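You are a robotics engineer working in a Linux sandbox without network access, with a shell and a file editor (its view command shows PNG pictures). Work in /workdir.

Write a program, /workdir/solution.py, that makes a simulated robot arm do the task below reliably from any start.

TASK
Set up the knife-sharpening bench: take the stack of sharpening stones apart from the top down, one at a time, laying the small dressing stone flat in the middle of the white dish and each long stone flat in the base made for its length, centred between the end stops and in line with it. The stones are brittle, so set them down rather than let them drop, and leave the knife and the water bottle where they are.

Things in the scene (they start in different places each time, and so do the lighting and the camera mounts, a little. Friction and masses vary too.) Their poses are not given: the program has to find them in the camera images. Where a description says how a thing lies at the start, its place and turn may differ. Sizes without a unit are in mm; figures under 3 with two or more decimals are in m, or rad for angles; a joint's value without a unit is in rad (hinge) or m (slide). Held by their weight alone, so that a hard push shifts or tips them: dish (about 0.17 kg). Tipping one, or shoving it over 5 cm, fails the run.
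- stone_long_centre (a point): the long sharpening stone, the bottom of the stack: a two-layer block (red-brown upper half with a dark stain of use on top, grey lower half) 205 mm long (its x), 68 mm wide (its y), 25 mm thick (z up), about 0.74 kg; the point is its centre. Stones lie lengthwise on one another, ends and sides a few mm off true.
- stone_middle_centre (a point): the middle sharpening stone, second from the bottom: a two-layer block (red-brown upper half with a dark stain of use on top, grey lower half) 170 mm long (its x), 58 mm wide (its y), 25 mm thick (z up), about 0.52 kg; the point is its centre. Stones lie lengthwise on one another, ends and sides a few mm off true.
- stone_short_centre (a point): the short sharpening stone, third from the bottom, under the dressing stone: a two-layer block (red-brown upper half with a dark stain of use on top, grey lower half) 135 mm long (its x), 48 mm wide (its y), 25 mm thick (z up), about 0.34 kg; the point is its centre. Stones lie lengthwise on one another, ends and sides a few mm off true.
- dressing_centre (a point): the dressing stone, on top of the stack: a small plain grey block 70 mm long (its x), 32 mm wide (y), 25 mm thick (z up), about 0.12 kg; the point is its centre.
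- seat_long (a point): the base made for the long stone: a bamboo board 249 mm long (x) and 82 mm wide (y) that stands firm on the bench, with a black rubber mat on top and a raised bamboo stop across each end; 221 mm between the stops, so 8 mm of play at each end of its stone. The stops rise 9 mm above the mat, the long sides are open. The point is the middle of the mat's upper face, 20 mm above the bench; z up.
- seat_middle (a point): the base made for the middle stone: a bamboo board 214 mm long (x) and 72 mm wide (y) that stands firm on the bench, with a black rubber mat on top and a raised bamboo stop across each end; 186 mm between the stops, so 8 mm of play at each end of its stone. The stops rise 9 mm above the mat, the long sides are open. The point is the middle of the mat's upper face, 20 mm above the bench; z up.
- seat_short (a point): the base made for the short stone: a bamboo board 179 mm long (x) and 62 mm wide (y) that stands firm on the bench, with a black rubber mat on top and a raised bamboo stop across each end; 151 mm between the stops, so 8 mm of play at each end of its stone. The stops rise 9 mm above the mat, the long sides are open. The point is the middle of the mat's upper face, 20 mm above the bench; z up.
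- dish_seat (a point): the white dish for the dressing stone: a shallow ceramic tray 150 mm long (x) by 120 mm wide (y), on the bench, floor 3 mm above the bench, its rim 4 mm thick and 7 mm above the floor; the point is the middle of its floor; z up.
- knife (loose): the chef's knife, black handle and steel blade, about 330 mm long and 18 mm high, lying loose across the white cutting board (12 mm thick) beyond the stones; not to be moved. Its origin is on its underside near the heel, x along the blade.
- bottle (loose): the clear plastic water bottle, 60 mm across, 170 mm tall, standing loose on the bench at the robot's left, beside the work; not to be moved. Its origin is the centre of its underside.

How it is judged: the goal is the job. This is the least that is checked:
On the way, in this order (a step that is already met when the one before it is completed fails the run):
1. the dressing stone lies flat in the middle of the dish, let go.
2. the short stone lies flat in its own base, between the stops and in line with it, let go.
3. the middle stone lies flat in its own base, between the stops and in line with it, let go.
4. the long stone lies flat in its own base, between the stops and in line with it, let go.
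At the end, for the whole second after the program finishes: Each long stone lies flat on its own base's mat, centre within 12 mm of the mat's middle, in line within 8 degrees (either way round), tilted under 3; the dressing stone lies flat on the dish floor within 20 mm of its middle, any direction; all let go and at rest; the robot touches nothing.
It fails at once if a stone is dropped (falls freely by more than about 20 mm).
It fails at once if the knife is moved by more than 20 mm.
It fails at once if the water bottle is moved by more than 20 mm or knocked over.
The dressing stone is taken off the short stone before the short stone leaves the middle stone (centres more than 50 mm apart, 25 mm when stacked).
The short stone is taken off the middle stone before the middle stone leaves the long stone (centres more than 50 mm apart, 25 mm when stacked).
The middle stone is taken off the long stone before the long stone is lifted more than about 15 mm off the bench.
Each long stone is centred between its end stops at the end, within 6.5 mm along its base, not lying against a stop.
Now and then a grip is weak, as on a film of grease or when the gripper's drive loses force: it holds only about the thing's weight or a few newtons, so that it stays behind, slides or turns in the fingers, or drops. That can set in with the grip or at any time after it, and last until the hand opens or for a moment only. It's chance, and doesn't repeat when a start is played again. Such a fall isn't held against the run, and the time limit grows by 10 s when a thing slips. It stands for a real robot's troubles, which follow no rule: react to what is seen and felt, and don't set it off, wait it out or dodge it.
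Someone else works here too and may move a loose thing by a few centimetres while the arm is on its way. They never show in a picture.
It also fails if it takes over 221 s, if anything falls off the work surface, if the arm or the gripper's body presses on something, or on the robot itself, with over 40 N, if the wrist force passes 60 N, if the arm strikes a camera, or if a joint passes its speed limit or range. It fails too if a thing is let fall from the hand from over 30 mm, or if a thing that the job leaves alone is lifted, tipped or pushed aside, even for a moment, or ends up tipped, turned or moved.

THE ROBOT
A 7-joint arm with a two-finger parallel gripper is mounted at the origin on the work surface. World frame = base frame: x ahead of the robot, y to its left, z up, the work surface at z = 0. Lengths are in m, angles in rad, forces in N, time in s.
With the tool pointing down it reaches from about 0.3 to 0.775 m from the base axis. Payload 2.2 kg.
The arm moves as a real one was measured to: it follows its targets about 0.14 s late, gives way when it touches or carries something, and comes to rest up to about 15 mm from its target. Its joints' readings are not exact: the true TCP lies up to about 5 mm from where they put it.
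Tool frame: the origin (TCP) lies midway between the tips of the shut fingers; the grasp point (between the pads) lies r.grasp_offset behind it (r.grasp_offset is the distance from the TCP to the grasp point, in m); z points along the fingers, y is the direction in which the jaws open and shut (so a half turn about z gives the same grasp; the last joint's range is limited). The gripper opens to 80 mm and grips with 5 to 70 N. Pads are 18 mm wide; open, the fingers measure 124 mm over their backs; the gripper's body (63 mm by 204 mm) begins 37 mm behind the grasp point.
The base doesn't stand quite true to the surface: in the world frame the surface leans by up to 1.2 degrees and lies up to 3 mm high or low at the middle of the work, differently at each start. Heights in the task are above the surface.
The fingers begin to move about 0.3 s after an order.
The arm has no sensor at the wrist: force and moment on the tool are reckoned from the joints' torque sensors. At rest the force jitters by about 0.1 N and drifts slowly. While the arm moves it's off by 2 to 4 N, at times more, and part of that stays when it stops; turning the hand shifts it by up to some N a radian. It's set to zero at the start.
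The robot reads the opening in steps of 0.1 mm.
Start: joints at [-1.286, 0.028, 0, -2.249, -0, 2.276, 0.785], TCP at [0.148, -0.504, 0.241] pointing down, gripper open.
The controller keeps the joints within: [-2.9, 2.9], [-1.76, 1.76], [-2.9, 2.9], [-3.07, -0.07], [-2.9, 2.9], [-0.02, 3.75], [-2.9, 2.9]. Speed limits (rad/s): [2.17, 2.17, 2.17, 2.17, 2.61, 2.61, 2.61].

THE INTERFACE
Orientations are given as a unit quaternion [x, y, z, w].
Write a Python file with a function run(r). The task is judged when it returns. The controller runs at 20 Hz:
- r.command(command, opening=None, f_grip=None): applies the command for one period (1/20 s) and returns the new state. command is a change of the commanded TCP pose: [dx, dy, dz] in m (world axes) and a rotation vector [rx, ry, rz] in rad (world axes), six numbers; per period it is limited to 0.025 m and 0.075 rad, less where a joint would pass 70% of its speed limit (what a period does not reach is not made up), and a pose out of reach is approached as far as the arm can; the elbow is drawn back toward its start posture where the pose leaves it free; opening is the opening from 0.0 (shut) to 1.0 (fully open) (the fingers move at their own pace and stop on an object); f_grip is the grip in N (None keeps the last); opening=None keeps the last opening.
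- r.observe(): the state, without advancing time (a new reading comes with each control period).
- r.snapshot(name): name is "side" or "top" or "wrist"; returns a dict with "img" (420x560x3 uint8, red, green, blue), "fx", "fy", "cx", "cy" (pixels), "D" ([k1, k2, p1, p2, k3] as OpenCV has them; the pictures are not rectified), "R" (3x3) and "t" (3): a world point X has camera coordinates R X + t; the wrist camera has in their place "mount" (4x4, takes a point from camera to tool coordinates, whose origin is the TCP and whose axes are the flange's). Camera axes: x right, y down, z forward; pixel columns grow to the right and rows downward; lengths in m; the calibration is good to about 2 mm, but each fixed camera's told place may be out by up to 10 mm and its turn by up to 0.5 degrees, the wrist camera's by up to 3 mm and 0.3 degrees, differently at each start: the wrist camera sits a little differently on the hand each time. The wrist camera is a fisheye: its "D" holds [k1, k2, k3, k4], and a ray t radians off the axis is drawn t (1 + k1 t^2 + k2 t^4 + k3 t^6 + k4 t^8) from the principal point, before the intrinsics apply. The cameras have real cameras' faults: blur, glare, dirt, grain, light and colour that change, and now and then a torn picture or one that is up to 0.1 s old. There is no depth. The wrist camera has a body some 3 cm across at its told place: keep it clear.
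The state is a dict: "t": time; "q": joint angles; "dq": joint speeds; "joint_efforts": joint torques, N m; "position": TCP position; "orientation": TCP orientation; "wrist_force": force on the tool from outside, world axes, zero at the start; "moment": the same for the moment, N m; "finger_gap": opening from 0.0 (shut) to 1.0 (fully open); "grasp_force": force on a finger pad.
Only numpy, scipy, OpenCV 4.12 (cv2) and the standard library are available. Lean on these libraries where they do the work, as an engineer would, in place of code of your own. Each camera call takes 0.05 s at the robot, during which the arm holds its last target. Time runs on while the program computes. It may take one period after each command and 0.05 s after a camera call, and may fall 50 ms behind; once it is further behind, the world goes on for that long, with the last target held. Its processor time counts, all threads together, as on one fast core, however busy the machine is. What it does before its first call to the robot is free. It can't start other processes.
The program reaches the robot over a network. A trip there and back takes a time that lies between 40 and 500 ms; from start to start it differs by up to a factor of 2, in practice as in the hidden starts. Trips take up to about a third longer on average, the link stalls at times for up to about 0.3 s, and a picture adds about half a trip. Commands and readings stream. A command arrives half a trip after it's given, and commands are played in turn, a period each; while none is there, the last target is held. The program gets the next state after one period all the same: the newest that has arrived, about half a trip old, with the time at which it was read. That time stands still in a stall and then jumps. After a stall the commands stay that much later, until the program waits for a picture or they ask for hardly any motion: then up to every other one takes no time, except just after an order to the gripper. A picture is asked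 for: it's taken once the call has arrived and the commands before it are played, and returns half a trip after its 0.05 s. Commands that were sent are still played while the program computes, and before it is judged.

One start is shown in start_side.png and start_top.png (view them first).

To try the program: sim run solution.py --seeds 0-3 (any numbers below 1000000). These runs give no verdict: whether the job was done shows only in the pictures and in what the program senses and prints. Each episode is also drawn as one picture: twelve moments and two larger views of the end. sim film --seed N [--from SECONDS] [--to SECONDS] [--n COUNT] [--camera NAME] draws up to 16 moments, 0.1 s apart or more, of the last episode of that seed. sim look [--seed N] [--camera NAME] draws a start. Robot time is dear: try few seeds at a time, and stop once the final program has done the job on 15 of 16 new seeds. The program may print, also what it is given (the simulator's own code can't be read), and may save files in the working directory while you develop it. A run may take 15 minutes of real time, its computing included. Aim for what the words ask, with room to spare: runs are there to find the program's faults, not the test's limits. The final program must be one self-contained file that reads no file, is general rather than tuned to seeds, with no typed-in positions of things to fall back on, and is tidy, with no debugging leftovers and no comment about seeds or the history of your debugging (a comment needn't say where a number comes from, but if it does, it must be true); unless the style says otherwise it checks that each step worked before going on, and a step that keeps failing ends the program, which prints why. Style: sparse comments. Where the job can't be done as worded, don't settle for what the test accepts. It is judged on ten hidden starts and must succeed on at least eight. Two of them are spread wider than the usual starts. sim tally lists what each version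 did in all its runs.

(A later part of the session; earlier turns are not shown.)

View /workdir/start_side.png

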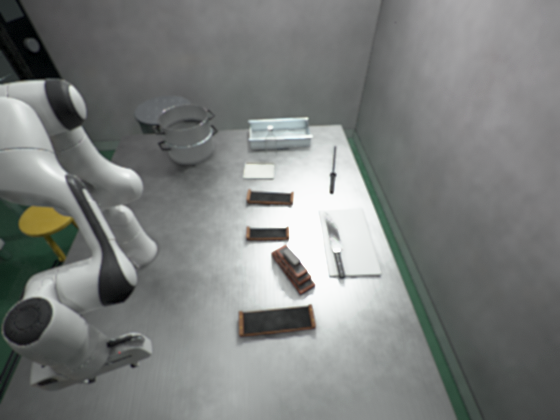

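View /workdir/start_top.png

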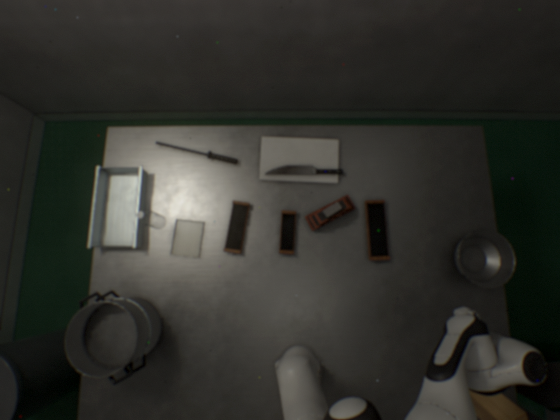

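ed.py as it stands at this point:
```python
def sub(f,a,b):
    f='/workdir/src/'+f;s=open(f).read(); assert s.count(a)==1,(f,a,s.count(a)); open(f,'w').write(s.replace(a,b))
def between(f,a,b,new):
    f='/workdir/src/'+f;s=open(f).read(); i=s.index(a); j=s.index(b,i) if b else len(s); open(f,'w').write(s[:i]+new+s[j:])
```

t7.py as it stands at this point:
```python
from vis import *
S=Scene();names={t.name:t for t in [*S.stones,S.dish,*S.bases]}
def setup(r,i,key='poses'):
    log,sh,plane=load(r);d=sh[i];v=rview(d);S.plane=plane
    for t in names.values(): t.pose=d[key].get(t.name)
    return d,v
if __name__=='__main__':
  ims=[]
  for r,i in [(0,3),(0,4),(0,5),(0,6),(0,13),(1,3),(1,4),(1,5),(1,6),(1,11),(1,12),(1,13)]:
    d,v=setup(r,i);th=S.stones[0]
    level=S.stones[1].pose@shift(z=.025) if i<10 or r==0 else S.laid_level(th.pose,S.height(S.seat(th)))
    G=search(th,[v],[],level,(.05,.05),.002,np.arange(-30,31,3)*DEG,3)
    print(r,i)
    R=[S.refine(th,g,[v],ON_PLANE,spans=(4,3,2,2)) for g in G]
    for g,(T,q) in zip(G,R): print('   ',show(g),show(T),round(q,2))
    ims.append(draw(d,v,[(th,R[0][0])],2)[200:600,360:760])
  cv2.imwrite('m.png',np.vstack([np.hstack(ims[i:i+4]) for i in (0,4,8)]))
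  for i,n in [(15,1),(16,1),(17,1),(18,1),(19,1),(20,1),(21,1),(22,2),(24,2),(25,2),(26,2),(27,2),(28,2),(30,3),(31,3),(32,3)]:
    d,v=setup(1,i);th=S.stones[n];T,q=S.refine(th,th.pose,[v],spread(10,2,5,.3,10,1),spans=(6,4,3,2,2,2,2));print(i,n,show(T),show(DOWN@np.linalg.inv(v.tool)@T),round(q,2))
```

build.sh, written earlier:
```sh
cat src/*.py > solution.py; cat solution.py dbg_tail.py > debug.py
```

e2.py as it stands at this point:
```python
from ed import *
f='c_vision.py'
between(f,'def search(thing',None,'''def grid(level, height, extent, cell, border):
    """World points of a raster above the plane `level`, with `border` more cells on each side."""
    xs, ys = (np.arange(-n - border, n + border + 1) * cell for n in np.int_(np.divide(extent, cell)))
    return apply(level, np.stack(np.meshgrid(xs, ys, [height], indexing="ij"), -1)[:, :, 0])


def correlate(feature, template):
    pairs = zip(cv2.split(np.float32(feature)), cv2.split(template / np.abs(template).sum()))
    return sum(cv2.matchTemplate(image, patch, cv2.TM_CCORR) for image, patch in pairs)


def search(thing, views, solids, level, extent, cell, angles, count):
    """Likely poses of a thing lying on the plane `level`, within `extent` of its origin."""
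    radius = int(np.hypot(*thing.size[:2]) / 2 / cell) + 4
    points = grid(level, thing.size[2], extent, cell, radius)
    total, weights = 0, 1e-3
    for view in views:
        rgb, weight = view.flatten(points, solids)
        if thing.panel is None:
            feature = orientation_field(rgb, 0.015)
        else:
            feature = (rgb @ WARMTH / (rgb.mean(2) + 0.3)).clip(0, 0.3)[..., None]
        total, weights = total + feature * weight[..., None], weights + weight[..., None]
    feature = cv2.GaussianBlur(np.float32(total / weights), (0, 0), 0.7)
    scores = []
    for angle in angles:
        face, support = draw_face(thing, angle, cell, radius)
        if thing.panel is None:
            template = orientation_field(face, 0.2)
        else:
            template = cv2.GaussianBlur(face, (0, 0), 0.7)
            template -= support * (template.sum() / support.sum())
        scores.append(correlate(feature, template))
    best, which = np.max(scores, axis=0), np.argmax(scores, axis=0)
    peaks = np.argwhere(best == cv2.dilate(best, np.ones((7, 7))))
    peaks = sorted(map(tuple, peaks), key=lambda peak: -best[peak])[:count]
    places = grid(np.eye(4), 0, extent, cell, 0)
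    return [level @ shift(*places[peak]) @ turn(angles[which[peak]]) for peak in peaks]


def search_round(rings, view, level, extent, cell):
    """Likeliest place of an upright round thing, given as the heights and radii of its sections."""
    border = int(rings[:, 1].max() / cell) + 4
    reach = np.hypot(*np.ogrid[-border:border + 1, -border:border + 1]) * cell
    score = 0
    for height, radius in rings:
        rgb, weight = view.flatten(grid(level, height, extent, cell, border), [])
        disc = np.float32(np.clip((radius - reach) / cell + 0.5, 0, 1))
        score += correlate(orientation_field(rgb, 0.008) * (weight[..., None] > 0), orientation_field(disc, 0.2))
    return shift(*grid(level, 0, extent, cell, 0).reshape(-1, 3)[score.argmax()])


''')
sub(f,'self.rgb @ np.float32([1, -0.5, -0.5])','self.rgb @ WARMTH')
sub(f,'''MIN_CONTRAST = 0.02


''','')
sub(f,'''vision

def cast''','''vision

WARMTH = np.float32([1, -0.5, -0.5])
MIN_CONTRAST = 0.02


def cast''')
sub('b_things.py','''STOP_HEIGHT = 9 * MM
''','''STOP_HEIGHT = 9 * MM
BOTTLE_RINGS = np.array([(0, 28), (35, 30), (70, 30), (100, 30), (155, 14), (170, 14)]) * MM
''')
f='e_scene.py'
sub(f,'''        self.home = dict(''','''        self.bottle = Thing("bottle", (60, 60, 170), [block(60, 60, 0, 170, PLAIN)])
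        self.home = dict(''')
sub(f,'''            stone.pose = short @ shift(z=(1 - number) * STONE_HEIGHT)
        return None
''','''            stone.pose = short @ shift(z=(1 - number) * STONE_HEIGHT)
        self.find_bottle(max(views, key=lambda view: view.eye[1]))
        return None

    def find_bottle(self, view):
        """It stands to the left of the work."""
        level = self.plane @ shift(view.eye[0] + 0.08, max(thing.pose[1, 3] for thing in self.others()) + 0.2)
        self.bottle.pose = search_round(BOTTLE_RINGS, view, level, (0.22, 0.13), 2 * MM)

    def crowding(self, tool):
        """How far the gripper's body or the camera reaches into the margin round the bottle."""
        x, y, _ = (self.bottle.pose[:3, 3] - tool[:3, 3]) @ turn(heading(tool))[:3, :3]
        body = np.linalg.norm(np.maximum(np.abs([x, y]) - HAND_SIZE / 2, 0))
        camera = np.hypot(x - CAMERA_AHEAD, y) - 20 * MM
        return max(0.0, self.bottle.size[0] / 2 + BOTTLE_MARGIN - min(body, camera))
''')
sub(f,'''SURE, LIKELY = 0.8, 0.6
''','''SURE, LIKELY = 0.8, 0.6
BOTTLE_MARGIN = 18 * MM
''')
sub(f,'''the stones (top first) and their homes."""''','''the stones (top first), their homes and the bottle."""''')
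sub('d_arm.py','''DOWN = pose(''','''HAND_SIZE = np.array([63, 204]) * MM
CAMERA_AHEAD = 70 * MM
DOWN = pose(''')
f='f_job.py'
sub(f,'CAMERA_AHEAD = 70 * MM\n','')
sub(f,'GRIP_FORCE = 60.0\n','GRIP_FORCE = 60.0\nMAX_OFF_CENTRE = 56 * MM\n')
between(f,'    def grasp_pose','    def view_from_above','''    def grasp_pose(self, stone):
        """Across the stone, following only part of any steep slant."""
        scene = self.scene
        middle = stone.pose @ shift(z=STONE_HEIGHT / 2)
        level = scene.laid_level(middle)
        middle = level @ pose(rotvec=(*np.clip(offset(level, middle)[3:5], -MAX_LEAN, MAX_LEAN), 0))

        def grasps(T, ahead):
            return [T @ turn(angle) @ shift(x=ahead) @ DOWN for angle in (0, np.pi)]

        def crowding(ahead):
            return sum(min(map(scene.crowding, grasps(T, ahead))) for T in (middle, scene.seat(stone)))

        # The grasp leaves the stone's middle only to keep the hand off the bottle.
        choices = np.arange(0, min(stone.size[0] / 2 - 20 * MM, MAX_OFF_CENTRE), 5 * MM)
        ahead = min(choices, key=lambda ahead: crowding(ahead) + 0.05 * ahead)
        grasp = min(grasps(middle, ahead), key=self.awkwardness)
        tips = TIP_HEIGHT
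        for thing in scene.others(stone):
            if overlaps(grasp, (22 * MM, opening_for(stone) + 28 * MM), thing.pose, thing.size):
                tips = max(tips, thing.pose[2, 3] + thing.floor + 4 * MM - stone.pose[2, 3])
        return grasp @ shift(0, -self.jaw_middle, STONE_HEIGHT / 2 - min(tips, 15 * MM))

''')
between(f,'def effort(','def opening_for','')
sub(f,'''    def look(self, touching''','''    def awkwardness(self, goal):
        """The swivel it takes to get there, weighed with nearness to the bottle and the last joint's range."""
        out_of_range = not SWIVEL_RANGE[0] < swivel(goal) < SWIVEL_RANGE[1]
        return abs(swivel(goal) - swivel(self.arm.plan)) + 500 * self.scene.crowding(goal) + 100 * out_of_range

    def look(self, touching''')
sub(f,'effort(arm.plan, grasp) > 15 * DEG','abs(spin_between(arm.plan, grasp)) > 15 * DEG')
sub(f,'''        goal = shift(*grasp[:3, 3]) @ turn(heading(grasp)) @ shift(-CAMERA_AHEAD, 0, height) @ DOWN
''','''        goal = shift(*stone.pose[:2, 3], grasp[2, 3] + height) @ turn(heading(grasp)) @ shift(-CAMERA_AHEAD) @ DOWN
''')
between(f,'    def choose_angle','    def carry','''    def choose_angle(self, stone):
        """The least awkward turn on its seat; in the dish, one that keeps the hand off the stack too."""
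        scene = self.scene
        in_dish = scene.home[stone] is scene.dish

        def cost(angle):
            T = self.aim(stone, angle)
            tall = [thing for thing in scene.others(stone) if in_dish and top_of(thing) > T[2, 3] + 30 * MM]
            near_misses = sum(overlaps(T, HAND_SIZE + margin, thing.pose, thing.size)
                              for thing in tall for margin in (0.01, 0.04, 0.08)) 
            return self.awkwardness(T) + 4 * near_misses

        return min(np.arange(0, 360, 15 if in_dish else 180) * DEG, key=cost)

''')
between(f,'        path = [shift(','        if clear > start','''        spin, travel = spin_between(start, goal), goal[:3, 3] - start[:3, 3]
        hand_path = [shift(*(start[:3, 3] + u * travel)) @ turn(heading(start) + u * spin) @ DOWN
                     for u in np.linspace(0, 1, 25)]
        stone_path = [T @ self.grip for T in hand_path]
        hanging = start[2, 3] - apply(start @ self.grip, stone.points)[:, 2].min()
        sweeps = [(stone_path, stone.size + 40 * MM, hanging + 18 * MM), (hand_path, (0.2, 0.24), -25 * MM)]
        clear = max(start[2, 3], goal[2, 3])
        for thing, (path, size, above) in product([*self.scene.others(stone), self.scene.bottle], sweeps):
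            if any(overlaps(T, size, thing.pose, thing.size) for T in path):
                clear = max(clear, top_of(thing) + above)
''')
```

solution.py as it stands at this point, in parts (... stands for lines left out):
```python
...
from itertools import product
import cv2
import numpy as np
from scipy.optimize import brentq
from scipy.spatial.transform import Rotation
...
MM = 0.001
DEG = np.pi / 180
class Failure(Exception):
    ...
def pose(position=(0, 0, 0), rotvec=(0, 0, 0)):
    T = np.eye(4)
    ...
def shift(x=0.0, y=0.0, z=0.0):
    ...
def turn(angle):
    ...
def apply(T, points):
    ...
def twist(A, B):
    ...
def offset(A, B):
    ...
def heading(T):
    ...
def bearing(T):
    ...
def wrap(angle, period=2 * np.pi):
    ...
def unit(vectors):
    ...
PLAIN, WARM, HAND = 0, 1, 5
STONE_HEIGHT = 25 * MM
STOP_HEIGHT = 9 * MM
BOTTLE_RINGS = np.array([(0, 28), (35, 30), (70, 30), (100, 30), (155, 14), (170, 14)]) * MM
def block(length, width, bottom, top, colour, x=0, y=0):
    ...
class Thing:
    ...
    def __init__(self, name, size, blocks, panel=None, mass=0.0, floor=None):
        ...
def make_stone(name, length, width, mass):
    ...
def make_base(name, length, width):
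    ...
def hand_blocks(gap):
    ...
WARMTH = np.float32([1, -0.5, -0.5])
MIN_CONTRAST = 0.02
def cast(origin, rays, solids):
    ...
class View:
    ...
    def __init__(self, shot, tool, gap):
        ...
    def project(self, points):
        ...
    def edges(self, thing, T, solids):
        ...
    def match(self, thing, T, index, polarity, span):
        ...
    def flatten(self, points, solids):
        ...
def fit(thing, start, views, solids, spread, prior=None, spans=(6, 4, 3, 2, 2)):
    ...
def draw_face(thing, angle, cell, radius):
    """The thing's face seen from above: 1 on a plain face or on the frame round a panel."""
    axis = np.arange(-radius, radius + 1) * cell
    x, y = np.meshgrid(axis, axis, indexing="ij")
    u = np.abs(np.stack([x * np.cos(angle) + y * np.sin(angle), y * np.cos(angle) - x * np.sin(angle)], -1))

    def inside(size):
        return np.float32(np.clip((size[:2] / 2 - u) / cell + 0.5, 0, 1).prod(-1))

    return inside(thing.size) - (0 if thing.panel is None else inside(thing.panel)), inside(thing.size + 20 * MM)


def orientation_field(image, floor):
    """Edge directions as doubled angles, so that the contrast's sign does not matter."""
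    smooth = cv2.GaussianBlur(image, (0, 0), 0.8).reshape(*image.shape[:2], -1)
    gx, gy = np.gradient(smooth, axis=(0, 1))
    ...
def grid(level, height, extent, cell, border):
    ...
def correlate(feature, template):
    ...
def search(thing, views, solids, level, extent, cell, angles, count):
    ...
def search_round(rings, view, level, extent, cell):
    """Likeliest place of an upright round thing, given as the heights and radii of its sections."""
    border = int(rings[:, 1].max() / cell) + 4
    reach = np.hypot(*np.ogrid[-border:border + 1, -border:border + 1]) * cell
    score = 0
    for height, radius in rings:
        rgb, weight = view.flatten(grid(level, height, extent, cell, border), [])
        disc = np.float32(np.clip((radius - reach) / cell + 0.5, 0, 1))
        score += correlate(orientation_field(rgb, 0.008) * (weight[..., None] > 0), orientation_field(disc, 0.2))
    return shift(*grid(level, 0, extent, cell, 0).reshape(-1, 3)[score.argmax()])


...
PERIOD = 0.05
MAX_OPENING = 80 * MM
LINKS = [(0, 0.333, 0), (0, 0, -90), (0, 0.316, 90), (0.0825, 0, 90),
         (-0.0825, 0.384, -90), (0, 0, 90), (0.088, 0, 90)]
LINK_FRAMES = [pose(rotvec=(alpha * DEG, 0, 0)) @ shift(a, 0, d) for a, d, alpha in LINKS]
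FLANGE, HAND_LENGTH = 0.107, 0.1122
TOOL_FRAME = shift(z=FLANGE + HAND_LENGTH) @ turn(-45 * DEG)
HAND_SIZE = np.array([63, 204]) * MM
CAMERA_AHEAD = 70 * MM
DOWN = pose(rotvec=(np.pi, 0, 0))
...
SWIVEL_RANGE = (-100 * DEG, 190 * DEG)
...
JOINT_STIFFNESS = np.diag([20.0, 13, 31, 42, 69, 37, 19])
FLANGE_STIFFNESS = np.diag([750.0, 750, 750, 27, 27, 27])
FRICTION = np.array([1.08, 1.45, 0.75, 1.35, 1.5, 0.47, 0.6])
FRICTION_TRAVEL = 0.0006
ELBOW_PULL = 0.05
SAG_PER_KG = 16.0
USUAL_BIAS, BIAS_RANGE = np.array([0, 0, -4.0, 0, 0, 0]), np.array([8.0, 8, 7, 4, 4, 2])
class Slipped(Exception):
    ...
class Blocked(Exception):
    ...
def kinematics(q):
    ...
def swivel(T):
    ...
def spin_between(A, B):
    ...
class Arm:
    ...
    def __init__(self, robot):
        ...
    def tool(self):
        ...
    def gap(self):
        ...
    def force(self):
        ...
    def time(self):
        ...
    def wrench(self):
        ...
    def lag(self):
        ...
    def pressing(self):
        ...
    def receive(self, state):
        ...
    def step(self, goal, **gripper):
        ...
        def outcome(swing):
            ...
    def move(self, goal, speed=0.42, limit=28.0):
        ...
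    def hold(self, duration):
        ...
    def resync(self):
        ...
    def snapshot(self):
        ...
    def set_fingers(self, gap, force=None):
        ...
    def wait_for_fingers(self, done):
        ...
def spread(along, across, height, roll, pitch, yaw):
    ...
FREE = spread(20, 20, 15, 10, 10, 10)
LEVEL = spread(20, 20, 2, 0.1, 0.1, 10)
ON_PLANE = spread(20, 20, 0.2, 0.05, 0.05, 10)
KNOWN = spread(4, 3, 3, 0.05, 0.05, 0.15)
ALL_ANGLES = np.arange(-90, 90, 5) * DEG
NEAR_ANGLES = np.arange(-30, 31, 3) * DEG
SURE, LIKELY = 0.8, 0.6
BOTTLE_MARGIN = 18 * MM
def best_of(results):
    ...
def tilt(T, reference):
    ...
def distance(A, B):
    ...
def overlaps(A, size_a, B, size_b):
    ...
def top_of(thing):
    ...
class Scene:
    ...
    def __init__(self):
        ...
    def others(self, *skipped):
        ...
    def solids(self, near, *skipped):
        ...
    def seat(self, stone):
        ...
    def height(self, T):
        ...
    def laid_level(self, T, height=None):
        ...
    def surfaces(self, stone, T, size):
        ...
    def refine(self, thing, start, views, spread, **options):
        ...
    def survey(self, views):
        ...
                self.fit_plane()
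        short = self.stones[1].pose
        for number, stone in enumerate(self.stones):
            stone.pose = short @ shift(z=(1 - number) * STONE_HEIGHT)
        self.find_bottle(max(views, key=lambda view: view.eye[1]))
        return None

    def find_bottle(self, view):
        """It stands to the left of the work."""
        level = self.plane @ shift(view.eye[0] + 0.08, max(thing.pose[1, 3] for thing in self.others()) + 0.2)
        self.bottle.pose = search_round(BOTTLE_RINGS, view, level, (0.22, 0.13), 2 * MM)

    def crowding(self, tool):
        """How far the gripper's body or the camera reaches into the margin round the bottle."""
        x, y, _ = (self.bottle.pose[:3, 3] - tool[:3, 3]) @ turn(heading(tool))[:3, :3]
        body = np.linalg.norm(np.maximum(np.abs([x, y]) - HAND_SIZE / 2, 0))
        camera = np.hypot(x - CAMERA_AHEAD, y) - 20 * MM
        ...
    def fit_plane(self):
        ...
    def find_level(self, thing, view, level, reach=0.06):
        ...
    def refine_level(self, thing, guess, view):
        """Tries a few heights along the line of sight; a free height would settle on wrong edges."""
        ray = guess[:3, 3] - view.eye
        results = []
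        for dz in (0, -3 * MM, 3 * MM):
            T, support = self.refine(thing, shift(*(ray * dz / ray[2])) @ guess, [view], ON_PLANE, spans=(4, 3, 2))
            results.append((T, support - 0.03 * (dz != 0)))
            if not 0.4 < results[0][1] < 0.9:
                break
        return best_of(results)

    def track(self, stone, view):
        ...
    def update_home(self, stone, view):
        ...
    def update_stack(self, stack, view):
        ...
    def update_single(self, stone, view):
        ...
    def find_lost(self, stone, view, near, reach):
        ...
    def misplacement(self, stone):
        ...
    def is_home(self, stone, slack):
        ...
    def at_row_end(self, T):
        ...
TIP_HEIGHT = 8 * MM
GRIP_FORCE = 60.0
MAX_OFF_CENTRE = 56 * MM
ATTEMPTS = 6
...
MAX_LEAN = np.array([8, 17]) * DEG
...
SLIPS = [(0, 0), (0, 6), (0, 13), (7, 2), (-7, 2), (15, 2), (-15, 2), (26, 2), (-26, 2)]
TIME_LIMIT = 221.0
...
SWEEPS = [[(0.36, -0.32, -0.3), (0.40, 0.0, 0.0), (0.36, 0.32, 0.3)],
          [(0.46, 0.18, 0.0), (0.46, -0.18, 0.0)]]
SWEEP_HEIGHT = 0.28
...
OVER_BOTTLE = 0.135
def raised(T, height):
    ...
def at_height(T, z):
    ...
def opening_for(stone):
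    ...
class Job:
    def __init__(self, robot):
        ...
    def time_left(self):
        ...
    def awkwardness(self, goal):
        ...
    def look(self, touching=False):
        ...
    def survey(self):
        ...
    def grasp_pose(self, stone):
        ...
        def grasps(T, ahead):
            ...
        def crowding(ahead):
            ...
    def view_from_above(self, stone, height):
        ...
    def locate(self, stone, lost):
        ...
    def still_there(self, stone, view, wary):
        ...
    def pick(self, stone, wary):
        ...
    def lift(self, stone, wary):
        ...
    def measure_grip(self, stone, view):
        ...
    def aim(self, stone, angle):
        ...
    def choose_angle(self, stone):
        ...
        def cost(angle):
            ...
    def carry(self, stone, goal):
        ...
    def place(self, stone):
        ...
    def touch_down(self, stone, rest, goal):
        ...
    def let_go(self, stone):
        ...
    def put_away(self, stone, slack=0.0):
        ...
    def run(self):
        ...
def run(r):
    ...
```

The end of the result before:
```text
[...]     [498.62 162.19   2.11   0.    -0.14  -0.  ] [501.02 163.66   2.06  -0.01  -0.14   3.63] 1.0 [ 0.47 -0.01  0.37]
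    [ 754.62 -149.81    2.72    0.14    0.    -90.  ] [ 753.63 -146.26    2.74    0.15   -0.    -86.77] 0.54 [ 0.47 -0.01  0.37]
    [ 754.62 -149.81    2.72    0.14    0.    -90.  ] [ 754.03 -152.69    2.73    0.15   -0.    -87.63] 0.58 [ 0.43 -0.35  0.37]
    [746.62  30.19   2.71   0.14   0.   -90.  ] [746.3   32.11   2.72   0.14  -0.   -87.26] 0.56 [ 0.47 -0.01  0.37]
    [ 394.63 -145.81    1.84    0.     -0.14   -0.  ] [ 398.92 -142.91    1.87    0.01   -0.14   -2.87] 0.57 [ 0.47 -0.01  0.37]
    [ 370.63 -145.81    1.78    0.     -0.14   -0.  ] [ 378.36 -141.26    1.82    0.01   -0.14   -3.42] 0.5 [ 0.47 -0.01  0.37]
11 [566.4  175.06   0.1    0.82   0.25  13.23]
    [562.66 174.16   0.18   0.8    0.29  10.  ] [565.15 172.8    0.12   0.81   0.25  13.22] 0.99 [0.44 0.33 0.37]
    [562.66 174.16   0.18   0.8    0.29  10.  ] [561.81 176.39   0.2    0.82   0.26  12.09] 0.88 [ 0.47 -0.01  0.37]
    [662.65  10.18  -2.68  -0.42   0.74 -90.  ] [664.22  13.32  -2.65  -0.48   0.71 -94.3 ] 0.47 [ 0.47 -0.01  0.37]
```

```bash
cd /workdir && sed -i 's/[ \t]*$//' src/*.py && sh build.sh && awk 'length>112{print FILENAME":"FNR": "length}' solution.py; python3 -m pyflakes solution.py 2>&1 | head; python3 - <<'EOF'
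import ast,re
s=open('/workdir/solution.py').read();t=ast.parse(s)
names=set()
for n in ast.walk(t):
    if isinstance(n,(ast.FunctionDef,ast.ClassDef)): names.add(n.name)
    if isinstance(n,ast.Name) and isinstance(n.ctx,ast.Store): names.add(n.id)
    if isinstance(n,ast.Attribute) and isinstance(n.ctx,ast.Store): names.add(n.attr)
print([n for n in names if len(re.findall(r'\b'+n+r'\b',s))<2])
EOF
cat src/f_job.py
```

```text
solution.py:269: 113
solution.py:328: 113
solution.py:669: 115
solution.py:869: 115
[]
# ---------------------------------------------------------------- job

TIP_HEIGHT = 8 * MM
GRIP_FORCE = 60.0
MAX_OFF_CENTRE = 56 * MM
ATTEMPTS = 6
# Roll and pitch up to which the hand's body stays clear of the bench and the bases.
MAX_LEAN = np.array([8, 17]) * DEG
# Swings (degrees) and drops (mm) of a held stone that are tried as first guesses.
SLIPS = [(0, 0), (0, 6), (0, 13), (7, 2), (-7, 2), (15, 2), (-15, 2), (26, 2), (-26, 2)]
TIME_LIMIT = 221.0
# Camera stations (x, y, yaw); the second sweep is made only if the first misses something.
SWEEPS = [[(0.36, -0.32, -0.3), (0.40, 0.0, 0.0), (0.36, 0.32, 0.3)],
          [(0.46, 0.18, 0.0), (0.46, -0.18, 0.0)]]
SWEEP_HEIGHT = 0.28
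# From this height the gripper's body passes over the bottle.
OVER_BOTTLE = 0.135


def raised(T, height):
    return shift(z=height) @ T


def at_height(T, z):
    return raised(T, z - T[2, 3])


def opening_for(stone):
    return min(stone.size[1] + 30 * MM, MAX_OPENING)


class Job:
    def __init__(self, robot):
        self.arm, self.scene = Arm(robot), Scene()
        self.stack = list(self.scene.stones)
        self.pivot = shift(z=-robot.grasp_offset)
        # The held stone in tool coordinates, as picked up and as last seen.
        self.first_grip = self.grip = None
        self.rolled = False
        # Where the camera, being slightly off its told place, sees the middle of the jaws.
        self.jaw_middle = 0.0

    @property
    def time_left(self):
        return TIME_LIMIT - self.arm.time

    def awkwardness(self, goal):
        """The swivel it takes to get there, weighed with nearness to the bottle and the last joint's range."""
        out_of_range = not SWIVEL_RANGE[0] < swivel(goal) < SWIVEL_RANGE[1]
        return abs(swivel(goal) - swivel(self.arm.plan)) + 500 * self.scene.crowding(goal) + 100 * out_of_range

    def look(self, touching=False):
        shot = self.arm.snapshot()
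        if not (touching or self.arm.pressing):
            self.arm.resync()
        return View(shot, self.arm.tool, self.arm.gap)

    def survey(self):
        views = []
        for stations in SWEEPS:
            for x, y, yaw in stations:
                self.arm.move(shift(x, y, SWEEP_HEIGHT) @ turn(yaw) @ DOWN)
                views.append(self.look())
            missing = self.scene.survey(views)
            if missing is None:
                return
        raise Failure(f"the {missing.name} was not found")

    def grasp_pose(self, stone):
        """Across the stone, following only part of any steep slant."""
        scene = self.scene
        middle = stone.pose @ shift(z=STONE_HEIGHT / 2)
        level = scene.laid_level(middle)
        middle = level @ pose(rotvec=(*np.clip(offset(level, middle)[3:5], -MAX_LEAN, MAX_LEAN), 0))

        def grasps(T, ahead):
            return [T @ turn(angle) @ shift(x=ahead) @ DOWN for angle in (0, np.pi)]

        def crowding(ahead):
            return sum(min(map(scene.crowding, grasps(T, ahead))) for T in (middle, scene.seat(stone)))

        # The grasp leaves the stone's middle only to keep the hand off the bottle.
        choices = np.arange(0, min(stone.size[0] / 2 - 20 * MM, MAX_OFF_CENTRE), 5 * MM)
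        ahead = min(choices, key=lambda ahead: crowding(ahead) + 0.05 * ahead)
        grasp = min(grasps(middle, ahead), key=self.awkwardness)
        tips = TIP_HEIGHT
        for thing in scene.others(stone):
            if overlaps(grasp, (22 * MM, opening_for(stone) + 28 * MM), thing.pose, thing.size):
                tips = max(tips, thing.pose[2, 3] + thing.floor + 4 * MM - stone.pose[2, 3])
        return grasp @ shift(0, -self.jaw_middle, STONE_HEIGHT / 2 - min(tips, 15 * MM))

    def view_from_above(self, stone, height):
        """Takes the empty hand, over everything on the bench, to where the camera faces the stone."""
        arm, scene, grasp = self.arm, self.scene, self.grasp_pose(stone)
        goal = shift(*stone.pose[:2, 3], grasp[2, 3] + height) @ turn(heading(grasp)) @ shift(-CAMERA_AHEAD) @ DOWN
        clear = max(map(top_of, scene.others())) + 15 * MM
        if scene.at_row_end(grasp) or scene.at_row_end(arm.plan):
            clear = max(clear, OVER_BOTTLE)
        if arm.plan[2, 3] < clear - 5 * MM:
            arm.move(at_height(arm.plan, clear))
        arm.move(at_height(goal, max(goal[2, 3], clear)))
        return self.look()

    def locate(self, stone, lost):
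        """Measures where a stone lies now, and its home too if it lies there."""
        scene, near = self.scene, stone.pose
        found = False
        if not lost:
            view = self.view_from_above(stone, 65 * MM)
            in_stack = stone in self.stack
            found = scene.update_stack(self.stack, view) if in_stack else scene.update_single(stone, view)
        for x, y, reach in [(0, 0, 0.12), (0, 0.1, 0.12), (0, -0.1, 0.12), (0, 0, 0.2)]:
            if found:
                break
            stone.pose = shift(x, y) @ near
            view = self.view_from_above(stone, 0.07 + reach - scene.height(stone.pose))
            if scene.find_lost(stone, view, stone.pose, reach):
                view = self.view_from_above(stone, 80 * MM)
                found = scene.find_lost(stone, view, stone.pose, 0.04)
        if not found:
            raise Failure(f"the {stone.name} was not found")
        if distance(stone.pose, scene.seat(stone)) < 0.06:
            scene.update_home(stone, view)

    def still_there(self, stone, view, wary):
        support = self.scene.track(stone, view)
        if stone.panel is not None:
            return support > LIKELY
        # The hand's shadow can hide the grey stone, but not the one it lies on.
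        stack_stayed = stone not in self.stack or self.scene.track(self.stack[1], view) > 0.5
        return not wary or (stack_stayed and support > 0.5)

    def pick(self, stone, wary):
        arm, width = self.arm, stone.size[1]
        arm.set_fingers(opening_for(stone))
        play = (opening_for(stone) - width) / 2
        grasp = self.grasp_pose(stone)
        above = shift(z=TIP_HEIGHT - STONE_HEIGHT - 8 * MM)
        aside = abs(offset(grasp, arm.plan)[1]) > 15 * MM or abs(spin_between(arm.plan, grasp)) > 15 * DEG
        if aside or self.scene.at_row_end(grasp):
            arm.move(at_height(grasp, arm.plan[2, 3]))
        for _ in range(5):
            arm.move(grasp @ above, speed=0.2)
            if not self.still_there(stone, self.look(), wary):
                raise Blocked("it is not where it was seen")
            grasp = self.grasp_pose(stone)
            error = np.abs(offset(grasp @ above, arm.tool))
            if error[0] < 8 * MM and error[1] < play / 3 and error[5] < 2 * DEG:
                break
        else:
            raise Blocked("the hand would not line up with it")

        force = arm.force
        arm.move(grasp, speed=0.05, limit=12)
        view = self.look(touching=True)
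        if np.linalg.norm(arm.force - force) > 8 or offset(grasp, arm.tool)[2] < -6 * MM:
            raise Blocked("the fingers did not get down beside it")
        if stone.panel is not None and not self.still_there(stone, view, wary):
            raise Blocked("it moved before the fingers closed")

        arm.set_fingers(0, GRIP_FORCE)
        arm.wait_for_fingers(lambda: arm.state["grasp_force"] > 0.7 * GRIP_FORCE or arm.gap < width - 5 * MM)
        if abs(arm.gap - width) > 4 * MM:
            raise Blocked("the fingers did not close on it")
        if stone in self.stack:
            self.stack.remove(stone)
        if offset(arm.tool @ DOWN, stone.pose)[5] ** 2 > 2:
            stone.pose = stone.pose @ turn(np.pi)
        # The pads square up a stone that is nearly parallel to them; a rolled one may jam as it lies.
        x, y, z, roll, pitch, _ = offset(arm.tool @ DOWN, stone.pose)
        self.rolled = abs(roll) > 4 * DEG
        if not self.rolled:
            y, roll = -self.jaw_middle, 0
        self.first_grip = self.grip = DOWN @ pose((x, y, z), (roll, pitch, 0))
        arm.holding, arm.load = width, stone.mass

    def lift(self, stone, wary):
        """Lifts the stone a little; one that slides is put back for a fresh grip."""
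        arm, rest = self.arm, stone.pose
        arm.move(raised(arm.plan, 20 * MM), speed=0.1)
        seen = self.measure_grip(stone, self.look())
        slide = offset(self.first_grip, self.grip)
        if seen and slide[2] > -4 * MM and abs(slide[4]) < 5 * DEG:
            if not self.rolled:
                self.jaw_middle = self.grip[1, 3]
        elif wary and tilt(rest, self.scene.plane) < 3 * DEG:
            self.touch_down(stone, rest, raised(arm.plan, rest[2, 3] - stone.pose[2, 3]))
            raise Blocked("it slid in the fingers")

    def measure_grip(self, stone, view):
        """Updates how the stone sits in the fingers, where it may slide or swing."""
        stone.pose = view.tool @ self.grip
        if stone.panel is None:
            return True
        slips = [self.pivot @ pose((0, 0, drop * MM), (0, swing * DEG, 0)) @ np.linalg.inv(self.pivot)
                 for swing, drop in SLIPS]
        starts = [view.tool @ slip @ self.grip for slip in slips]
        freedom = spread(10, 2, 5, 0.1, 10, 0.3)
        if self.rolled:
            roll, freedom = offset(DOWN, self.grip)[3], spread(10, 5, 5, 10, 10, 1)
            starts[1:1] = [stone.pose @ pose(rotvec=(-share * roll, 0, 0)) for share in (0.5, 1)]
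        results = []
        for start in starts:
            results.append(self.scene.refine(stone, start, [view], freedom, spans=(8, 5, 3, 2, 2)))
            if results[-1][1] > 0.9:
                break
        T, support = best_of(results)
        if support < LIKELY:
            return False
        # A swing smaller than the fit's own error is taken to be none.
        swing = offset(view.tool @ self.first_grip, T)[4]
        if abs(swing) < 2.5 * DEG:
            T = self.scene.refine(stone, T @ pose(rotvec=(0, -swing, 0)), [view],
                                  spread(10, 2, 5, 0.02, 0.02, 0.3), spans=(4, 2))[0]
        stone.pose, self.grip = T, np.linalg.inv(view.tool) @ T
        return True

    def aim(self, stone, angle):
        """Tool pose that seats the held stone, turned by `angle`, as flat as the hand may lean."""
        slant = offset(DOWN, self.grip)[3:5]
        excess = slant - np.clip(slant, -MAX_LEAN, MAX_LEAN)
        slanted = pose((0, 0, np.abs(np.sin(excess)) @ stone.size[1::-1] / 2), (*excess, 0))
        return self.scene.seat(stone) @ turn(angle) @ slanted @ np.linalg.inv(self.grip)

    def choose_angle(self, stone):
        """The least awkward turn on its seat; in the dish, one that keeps the hand off the stack too."""
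        scene = self.scene
        in_dish = scene.home[stone] is scene.dish

        def cost(angle):
            T = self.aim(stone, angle)
            tall = [thing for thing in scene.others(stone) if in_dish and top_of(thing) > T[2, 3] + 30 * MM]
            near_misses = sum(overlaps(T, HAND_SIZE + margin, thing.pose, thing.size)
                              for thing in tall for margin in (0.01, 0.04, 0.08))
            return self.awkwardness(T) + 4 * near_misses

        return min(np.arange(0, 360, 15 if in_dish else 180) * DEG, key=cost)

    def carry(self, stone, goal):
        """Takes the stone above `goal`, just clear of what lies on the way."""
        arm, start = self.arm, self.arm.plan
        spin, travel = spin_between(start, goal), goal[:3, 3] - start[:3, 3]
        hand_path = [shift(*(start[:3, 3] + u * travel)) @ turn(heading(start) + u * spin) @ DOWN
                     for u in np.linspace(0, 1, 25)]
        stone_path = [T @ self.grip for T in hand_path]
        hanging = start[2, 3] - apply(start @ self.grip, stone.points)[:, 2].min()
        sweeps = [(stone_path, stone.size + 40 * MM, hanging + 18 * MM), (hand_path, (0.2, 0.24), -25 * MM)]
        clear = max(start[2, 3], goal[2, 3])
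        for thing, (path, size, above) in product([*self.scene.others(stone), self.scene.bottle], sweeps):
            if any(overlaps(T, size, thing.pose, thing.size) for T in path):
                clear = max(clear, top_of(thing) + above)
        if clear > start[2, 3] + 2 * MM:
            arm.move(at_height(start, clear), speed=0.2)
        arm.move(at_height(goal, clear))

    def place(self, stone):
        arm, scene = self.arm, self.scene
        in_dish = scene.home[stone] is scene.dish
        hover = 40 * MM if in_dish else STOP_HEIGHT + 9 * MM
        for _ in range(3):
            angle = self.choose_angle(stone)
            goal = self.aim(stone, angle)
            self.carry(stone, raised(goal, hover))
            view = self.look()
            self.measure_grip(stone, view)
            if in_dish:
                scene.update_home(stone, view)
            if distance(goal, self.aim(stone, angle)) < 10 * MM:
                break

        # Down in stages: over the stops or the rim, then between them.
        low, tolerance = (15 * MM, 6 * MM) if in_dish else (7 * MM, np.array([1.5, 2.5]) * MM)
        height, early = hover, 0.0
        for _ in range(6):
            arm.move(raised(self.aim(stone, angle), early + height), speed=0.12, limit=15)
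            view = self.look()
            self.measure_grip(stone, view)
            scene.update_home(stone, view)
            error = np.abs(offset(self.aim(stone, angle), arm.tool))
            if arm.pressing:
                early = arm.tool[2, 3] - self.aim(stone, angle)[2, 3]
            if (height == low or arm.pressing) and (error[:2] < tolerance).all():
                break
            if in_dish or arm.pressing or (error[0] < 4 * MM and error[4] < 2 * DEG):
                height = low
        self.touch_down(stone, scene.seat(stone), raised(self.aim(stone, angle), early))

    def touch_down(self, stone, rest, goal):
        """Lowers the stone, past `goal` if need be, until it is borne; only then lets go."""
        arm, force = self.arm, self.arm.force[2]
        for depth in np.arange(4, 45, 4) * MM:
            arm.move(raised(goal, -depth), speed=0.035)
            view = self.look(touching=True)
            stone.pose, push = arm.tool @ self.grip, arm.force[2] - force
            if (arm.lag > 2.5 * MM and (push > 2 or arm.pressing)) or push > 12:
                break
            # In a weak grip the fingers slide on down a stone that has already landed.
            if depth > 6 * MM and stone.panel is not None and self.measure_grip(stone, view):
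                if offset(rest, stone.pose)[2] < 3 * MM:
                    break
        else:
            raise Failure(f"the {stone.name} found nothing to rest on")
        stone.pose = self.scene.laid_level(stone.pose, self.scene.height(rest))
        self.let_go(stone)

    def let_go(self, stone):
        arm = self.arm
        arm.holding, arm.load = None, 0.0
        arm.set_fingers(opening_for(stone))
        arm.wait_for_fingers(lambda: arm.gap > stone.size[1] + 8 * MM)
        if arm.gap < stone.size[1] + MM:
            raise Failure("the fingers did not open")
        arm.move(arm.plan @ shift(z=-40 * MM), speed=0.15, limit=np.inf)

    def put_away(self, stone, slack=0.0):
        """Handles a stone until it is seen to lie in its place."""
        arm, scene = self.arm, self.scene
        lost = False
        for attempt in range(ATTEMPTS + 1):
            try:
                if arm.holding is None:
                    if self.time_left < 6:
                        raise Failure(f"time ran out before the {stone.name} was seen in its place")
                    self.locate(stone, lost)
                    lost = False
                    # Nudging a stone that is nearly right is not worth the last of the time.
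                    if scene.is_home(stone, 2 * MM if self.time_left < 35 * (1 + len(self.stack)) else slack):
                        return
                    if attempt == ATTEMPTS:
                        break
                    self.pick(stone, wary=attempt == 0)
                    self.lift(stone, wary=attempt < 3)
                self.place(stone)
            except Slipped as trouble:
                print(f"{arm.time:.0f} s, {stone.name}: {trouble}.")
                stone.pose, lost = scene.laid_level(arm.tool @ self.grip), True
                self.let_go(stone)
            except Blocked as trouble:
                print(f"{arm.time:.0f} s, {stone.name}: {trouble}.")
                if arm.holding is None:
                    self.let_go(stone)
        raise Failure(f"the {stone.name} could not be put in its place")

    def run(self):
        self.survey()
        for stone in self.scene.stones:
            self.put_away(stone)
            if stone in self.stack:
                self.stack.remove(stone)
        # The earlier stones may have been disturbed since.
        waiting = self.scene.stones[:-1]
        while waiting and self.time_left > 35:
            stone = min(waiting, key=lambda stone: distance(stone.pose, self.arm.plan))
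            waiting.remove(stone)
            self.put_away(stone, slack=MM)


def run(r):
    # OpenCV is slow on its first template match; robot time has not started yet.
    cv2.matchTemplate(np.zeros((256, 256), np.float32), np.zeros((64, 64), np.float32), cv2.TM_CCORR)
    try:
        Job(r).run()
        print("All four stones are in place.")
    except (Failure, Blocked) as reason:
        print(f"Stopped: {reason}.")
```

```bash
cd /workdir && cat > e3.py <<'EOF'
from ed import *
f='f_job.py'
sub(f,'''        if offset(arm.tool @ DOWN, stone.pose)[5] ** 2 > 2:''','''        if abs(offset(arm.tool @ DOWN, stone.pose)[5]) > np.pi / 2:''')
sub(f,'''        goal = shift(*stone.pose[:2, 3], grasp[2, 3] + height) @ turn(heading(grasp)) @ shift(-CAMERA_AHEAD) @ DOWN
''','''        camera = shift(*stone.pose[:2, 3], grasp[2, 3] + height) @ turn(heading(grasp))
        goal = camera @ shift(x=-CAMERA_AHEAD) @ DOWN
''')
sub(f,'''        """The swivel it takes to get there, weighed with nearness to the bottle and the last joint's range."""
        out_of_range = not SWIVEL_RANGE[0] < swivel(goal) < SWIVEL_RANGE[1]
        return abs(swivel(goal) - swivel(self.arm.plan)) + 500 * self.scene.crowding(goal) + 100 * out_of_range
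''','''        """The swivel it takes to get there, with penalties for the bottle and the last joint's range."""
        out_of_range = not SWIVEL_RANGE[0] < swivel(goal) < SWIVEL_RANGE[1]
        penalty = 500 * self.scene.crowding(goal) + 100 * out_of_range
        return abs(swivel(goal) - swivel(self.arm.plan)) + penalty

    def report(self, stone, news):
        print(f"{self.arm.time:.0f} s, {stone.name}: {news}.")
''')
sub(f,'''                print(f"{arm.time:.0f} s, {stone.name}: {trouble}.")
                stone.pose''','''                self.report(stone, trouble)
                stone.pose''')
sub(f,'''                print(f"{arm.time:.0f} s, {stone.name}: {trouble}.")
''','''                self.report(stone, trouble)
''')
sub(f,'''                    if scene.is_home(stone, 2 * MM if self.time_left < 35 * (1 + len(self.stack)) else slack):
                        return
''','''                    hurried = self.time_left < 35 * (1 + len(self.stack))
                    if scene.is_home(stone, 2 * MM if hurried else slack):
                        along, across = np.abs(scene.misplacement(stone)[:2]) / MM
                        self.report(stone, f"in place, {along:.1f} mm off along and {across:.1f} mm across")
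                        return
''')
sub('c_vision.py','''    u = np.abs(np.stack([x * np.cos(angle) + y * np.sin(angle), y * np.cos(angle) - x * np.sin(angle)], -1))
''','''    u = np.abs(np.stack([x, y], -1) @ turn(angle)[:2, :2])
''')
sub('c_vision.py','''    return inside(thing.size) - (0 if thing.panel is None else inside(thing.panel)), inside(thing.size + 20 * MM)
''','''    face = inside(thing.size) - (0 if thing.panel is None else inside(thing.panel))
    return face, inside(thing.size + 20 * MM)
''')
sub('c_vision.py','''    """The thing's face seen from above: 1 on a plain face or on the frame round a panel."""''','''    """Masks, seen from above, of the thing's face less its panel, and of the area to compare."""''')
sub('c_vision.py','''        score += correlate(orientation_field(rgb, 0.008) * (weight[..., None] > 0), orientation_field(disc, 0.2))
''','''        feature = orientation_field(rgb, 0.008) * (weight[..., None] > 0)
        score += correlate(feature, orientation_field(disc, 0.2))
''')
sub('e_scene.py','''            T, support = self.refine(thing, shift(*(ray * dz / ray[2])) @ guess, [view], ON_PLANE, spans=(4, 3, 2))
''','''            start = shift(*(ray * dz / ray[2])) @ guess
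            T, support = self.refine(thing, start, [view], ON_PLANE, spans=(4, 3, 2))
''')
sub('e_scene.py','''    def find_bottle(self, view):
        """It stands to the left of the work."""
        level = self.plane @ shift(view.eye[0] + 0.08, max(thing.pose[1, 3] for thing in self.others()) + 0.2)
''','''    def find_bottle(self, view):
        """Takes the most bottle-like place to the left of the work."""
        row_end = max(thing.pose[1, 3] for thing in self.others())
        level = self.plane @ shift(view.eye[0] + 0.08, row_end + 0.2)
''')
EOF
python3 e3.py && sh build.sh && awk 'length>110{print FILENAME":"FNR": "$0}' solution.py; grep -n "prior" solution.py; python3 t8.py 16 17 9 | tail; python3 -c "
from t7 import *
for r in [0,5,10]:
    log,sh,pl=load(r);S2=Scene();m=S2.survey([rview(d) for d in sh[:3]])
    print(r,m,S2.bottle.pose[:3,3]*1000,max(distance(x.pose,sh[2]['poses'][x.name]) for x in S2.others())*1000)
"
```

```text
227:def fit(thing, start, views, solids, spread, prior=None, spans=(6, 4, 3, 2, 2)):
228:    """Refines a pose on the pictures' edges; `spread` is how far it may be from `prior`.
232:    T, prior = start, start if prior is None else prior
243:        pull = stiffness @ offset(T, prior)
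run 16 23
run 17 22
9 8 place dressing stone True [0.74] [-0. -0.  0.]
run 9 23
0 None [498.89 524.52   7.9 ] 1.816776595560019
5 None [518.65 568.82   0.9 ] 0.014444969728049992
10 None [467.41 547.35   2.06] 0.030098569994023255
```

```bash
cd /workdir && python3 - <<'EOF'
from ed import *
f='c_vision.py'
sub(f,'spread, prior=None, spans=','spread, spans=')
sub(f,'how far it may be from `prior`','how far it may be from `start`')
sub(f,'''    T, prior = start, start if prior is None else prior
    stiffness = np.diag(1 / np.square(spread))
''','''    T, stiffness = start, np.diag(1 / np.square(spread))
''')
sub(f,'offset(T, prior)','offset(T, start)')
EOF
sh build.sh && python3 t8.py 16 && sim run solution.py --seeds 100-103 2>&1 | tail -60
```

```text
run 16 23
seed 100: ran (147.27 s, 3.17 s of it while the program computed)
  peaks (forces smoothed over 0.04 s; joint_speed as a share of its limit): {'wrist_N': 10.26, 'joint_speed': 0.47}
  printed:
    35 s, dressing stone: in place, 7.0 mm off along and 3.7 mm across.
    60 s, short stone: in place, 0.1 mm off along and 0.5 mm across.
    70 s, middle stone: it fell out of the fingers.
    98 s, middle stone: in place, 0.0 mm off along and 0.3 mm across.
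    109 s, long stone: it fell out of the fingers.
    136 s, long stone: in place, 0.2 mm off along and 0.1 mm across.
    139 s, dressing stone: in place, 3.2 mm off along and 3.6 mm across.
    142 s, middle stone: in place, 0.1 mm off along and 0.1 mm across.
    146 s, short stone: in place, 0.2 mm off along and 0.5 mm across.
    All four stones are in place.
seed 101: ran (123.76 s, 2.08 s of it while the program computed)
  peaks (forces smoothed over 0.04 s; joint_speed as a share of its limit): {'wrist_N': 11.79, 'joint_speed': 0.49}
  printed:
    38 s, dressing stone: in place, 2.4 mm off along and 1.1 mm across.
    63 s, short stone: in place, 1.7 mm off along and 0.0 mm across.
    88 s, middle stone: in place, 1.0 mm off along and 0.6 mm across.
    112 s, long stone: in place, 1.1 mm off along and 0.5 mm across.
    116 s, middle stone: in place, 1.1 mm off along and 0.7 mm across.
    119 s, short stone: in place, 2.1 mm off along and 0.3 mm across.
    122 s, dressing stone: in place, 0.6 mm off along and 2.8 mm across.
    All four stones are in place.
seed 102: ran (130.77 s, 2.45 s of it while the program computed)
  peaks (forces smoothed over 0.04 s; joint_speed as a share of its limit): {'wrist_N': 10.21, 'joint_speed': 0.51}; upsets: ['dish was moved 26 mm at 23.5 s']
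  printed:
    38 s, dressing stone: in place, 3.2 mm off along and 0.5 mm across.
    64 s, short stone: in place, 0.8 mm off along and 0.2 mm across.
    93 s, middle stone: in place, 1.2 mm off along and 0.4 mm across.
    120 s, long stone: in place, 0.8 mm off along and 0.5 mm across.
    123 s, short stone: in place, 0.6 mm off along and 0.4 mm across.
    125 s, dressing stone: in place, 2.4 mm off along and 1.1 mm across.
    129 s, middle stone: in place, 0.9 mm off along and 0.3 mm across.
    All four stones are in place.
seed 103: ran (129.07 s, 2.77 s of it while the program computed)
  peaks (forces smoothed over 0.04 s; joint_speed as a share of its limit): {'wrist_N': 10.08, 'joint_speed': 0.43}; upsets: ['dish was moved 18 mm at 21.1 s']
  printed:
    38 s, dressing stone: in place, 0.0 mm off along and 1.5 mm across.
    67 s, short stone: in place, 0.3 mm off along and 0.3 mm across.
    90 s, middle stone: in place, 2.0 mm off along and 0.4 mm across.
    113 s, long stone: in place, 0.2 mm off along and 0.1 mm across.
    120 s, short stone: in place, 0.1 mm off along and 0.3 mm across.
    125 s, middle stone: in place, 2.3 mm off along and 0.2 mm across.
    127 s, dressing stone: in place, 0.1 mm off along and 1.4 mm across.
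    All four stones are in place.
seed 100 drawn, picture: /workdir/pics/film_26_100.png
seed 101 drawn, picture: /workdir/pics/film_26_101.png
seed 102 drawn, picture: /workdir/pics/film_26_102.png
seed 103 drawn, picture: /workdir/pics/film_26_103.png
4 run
```

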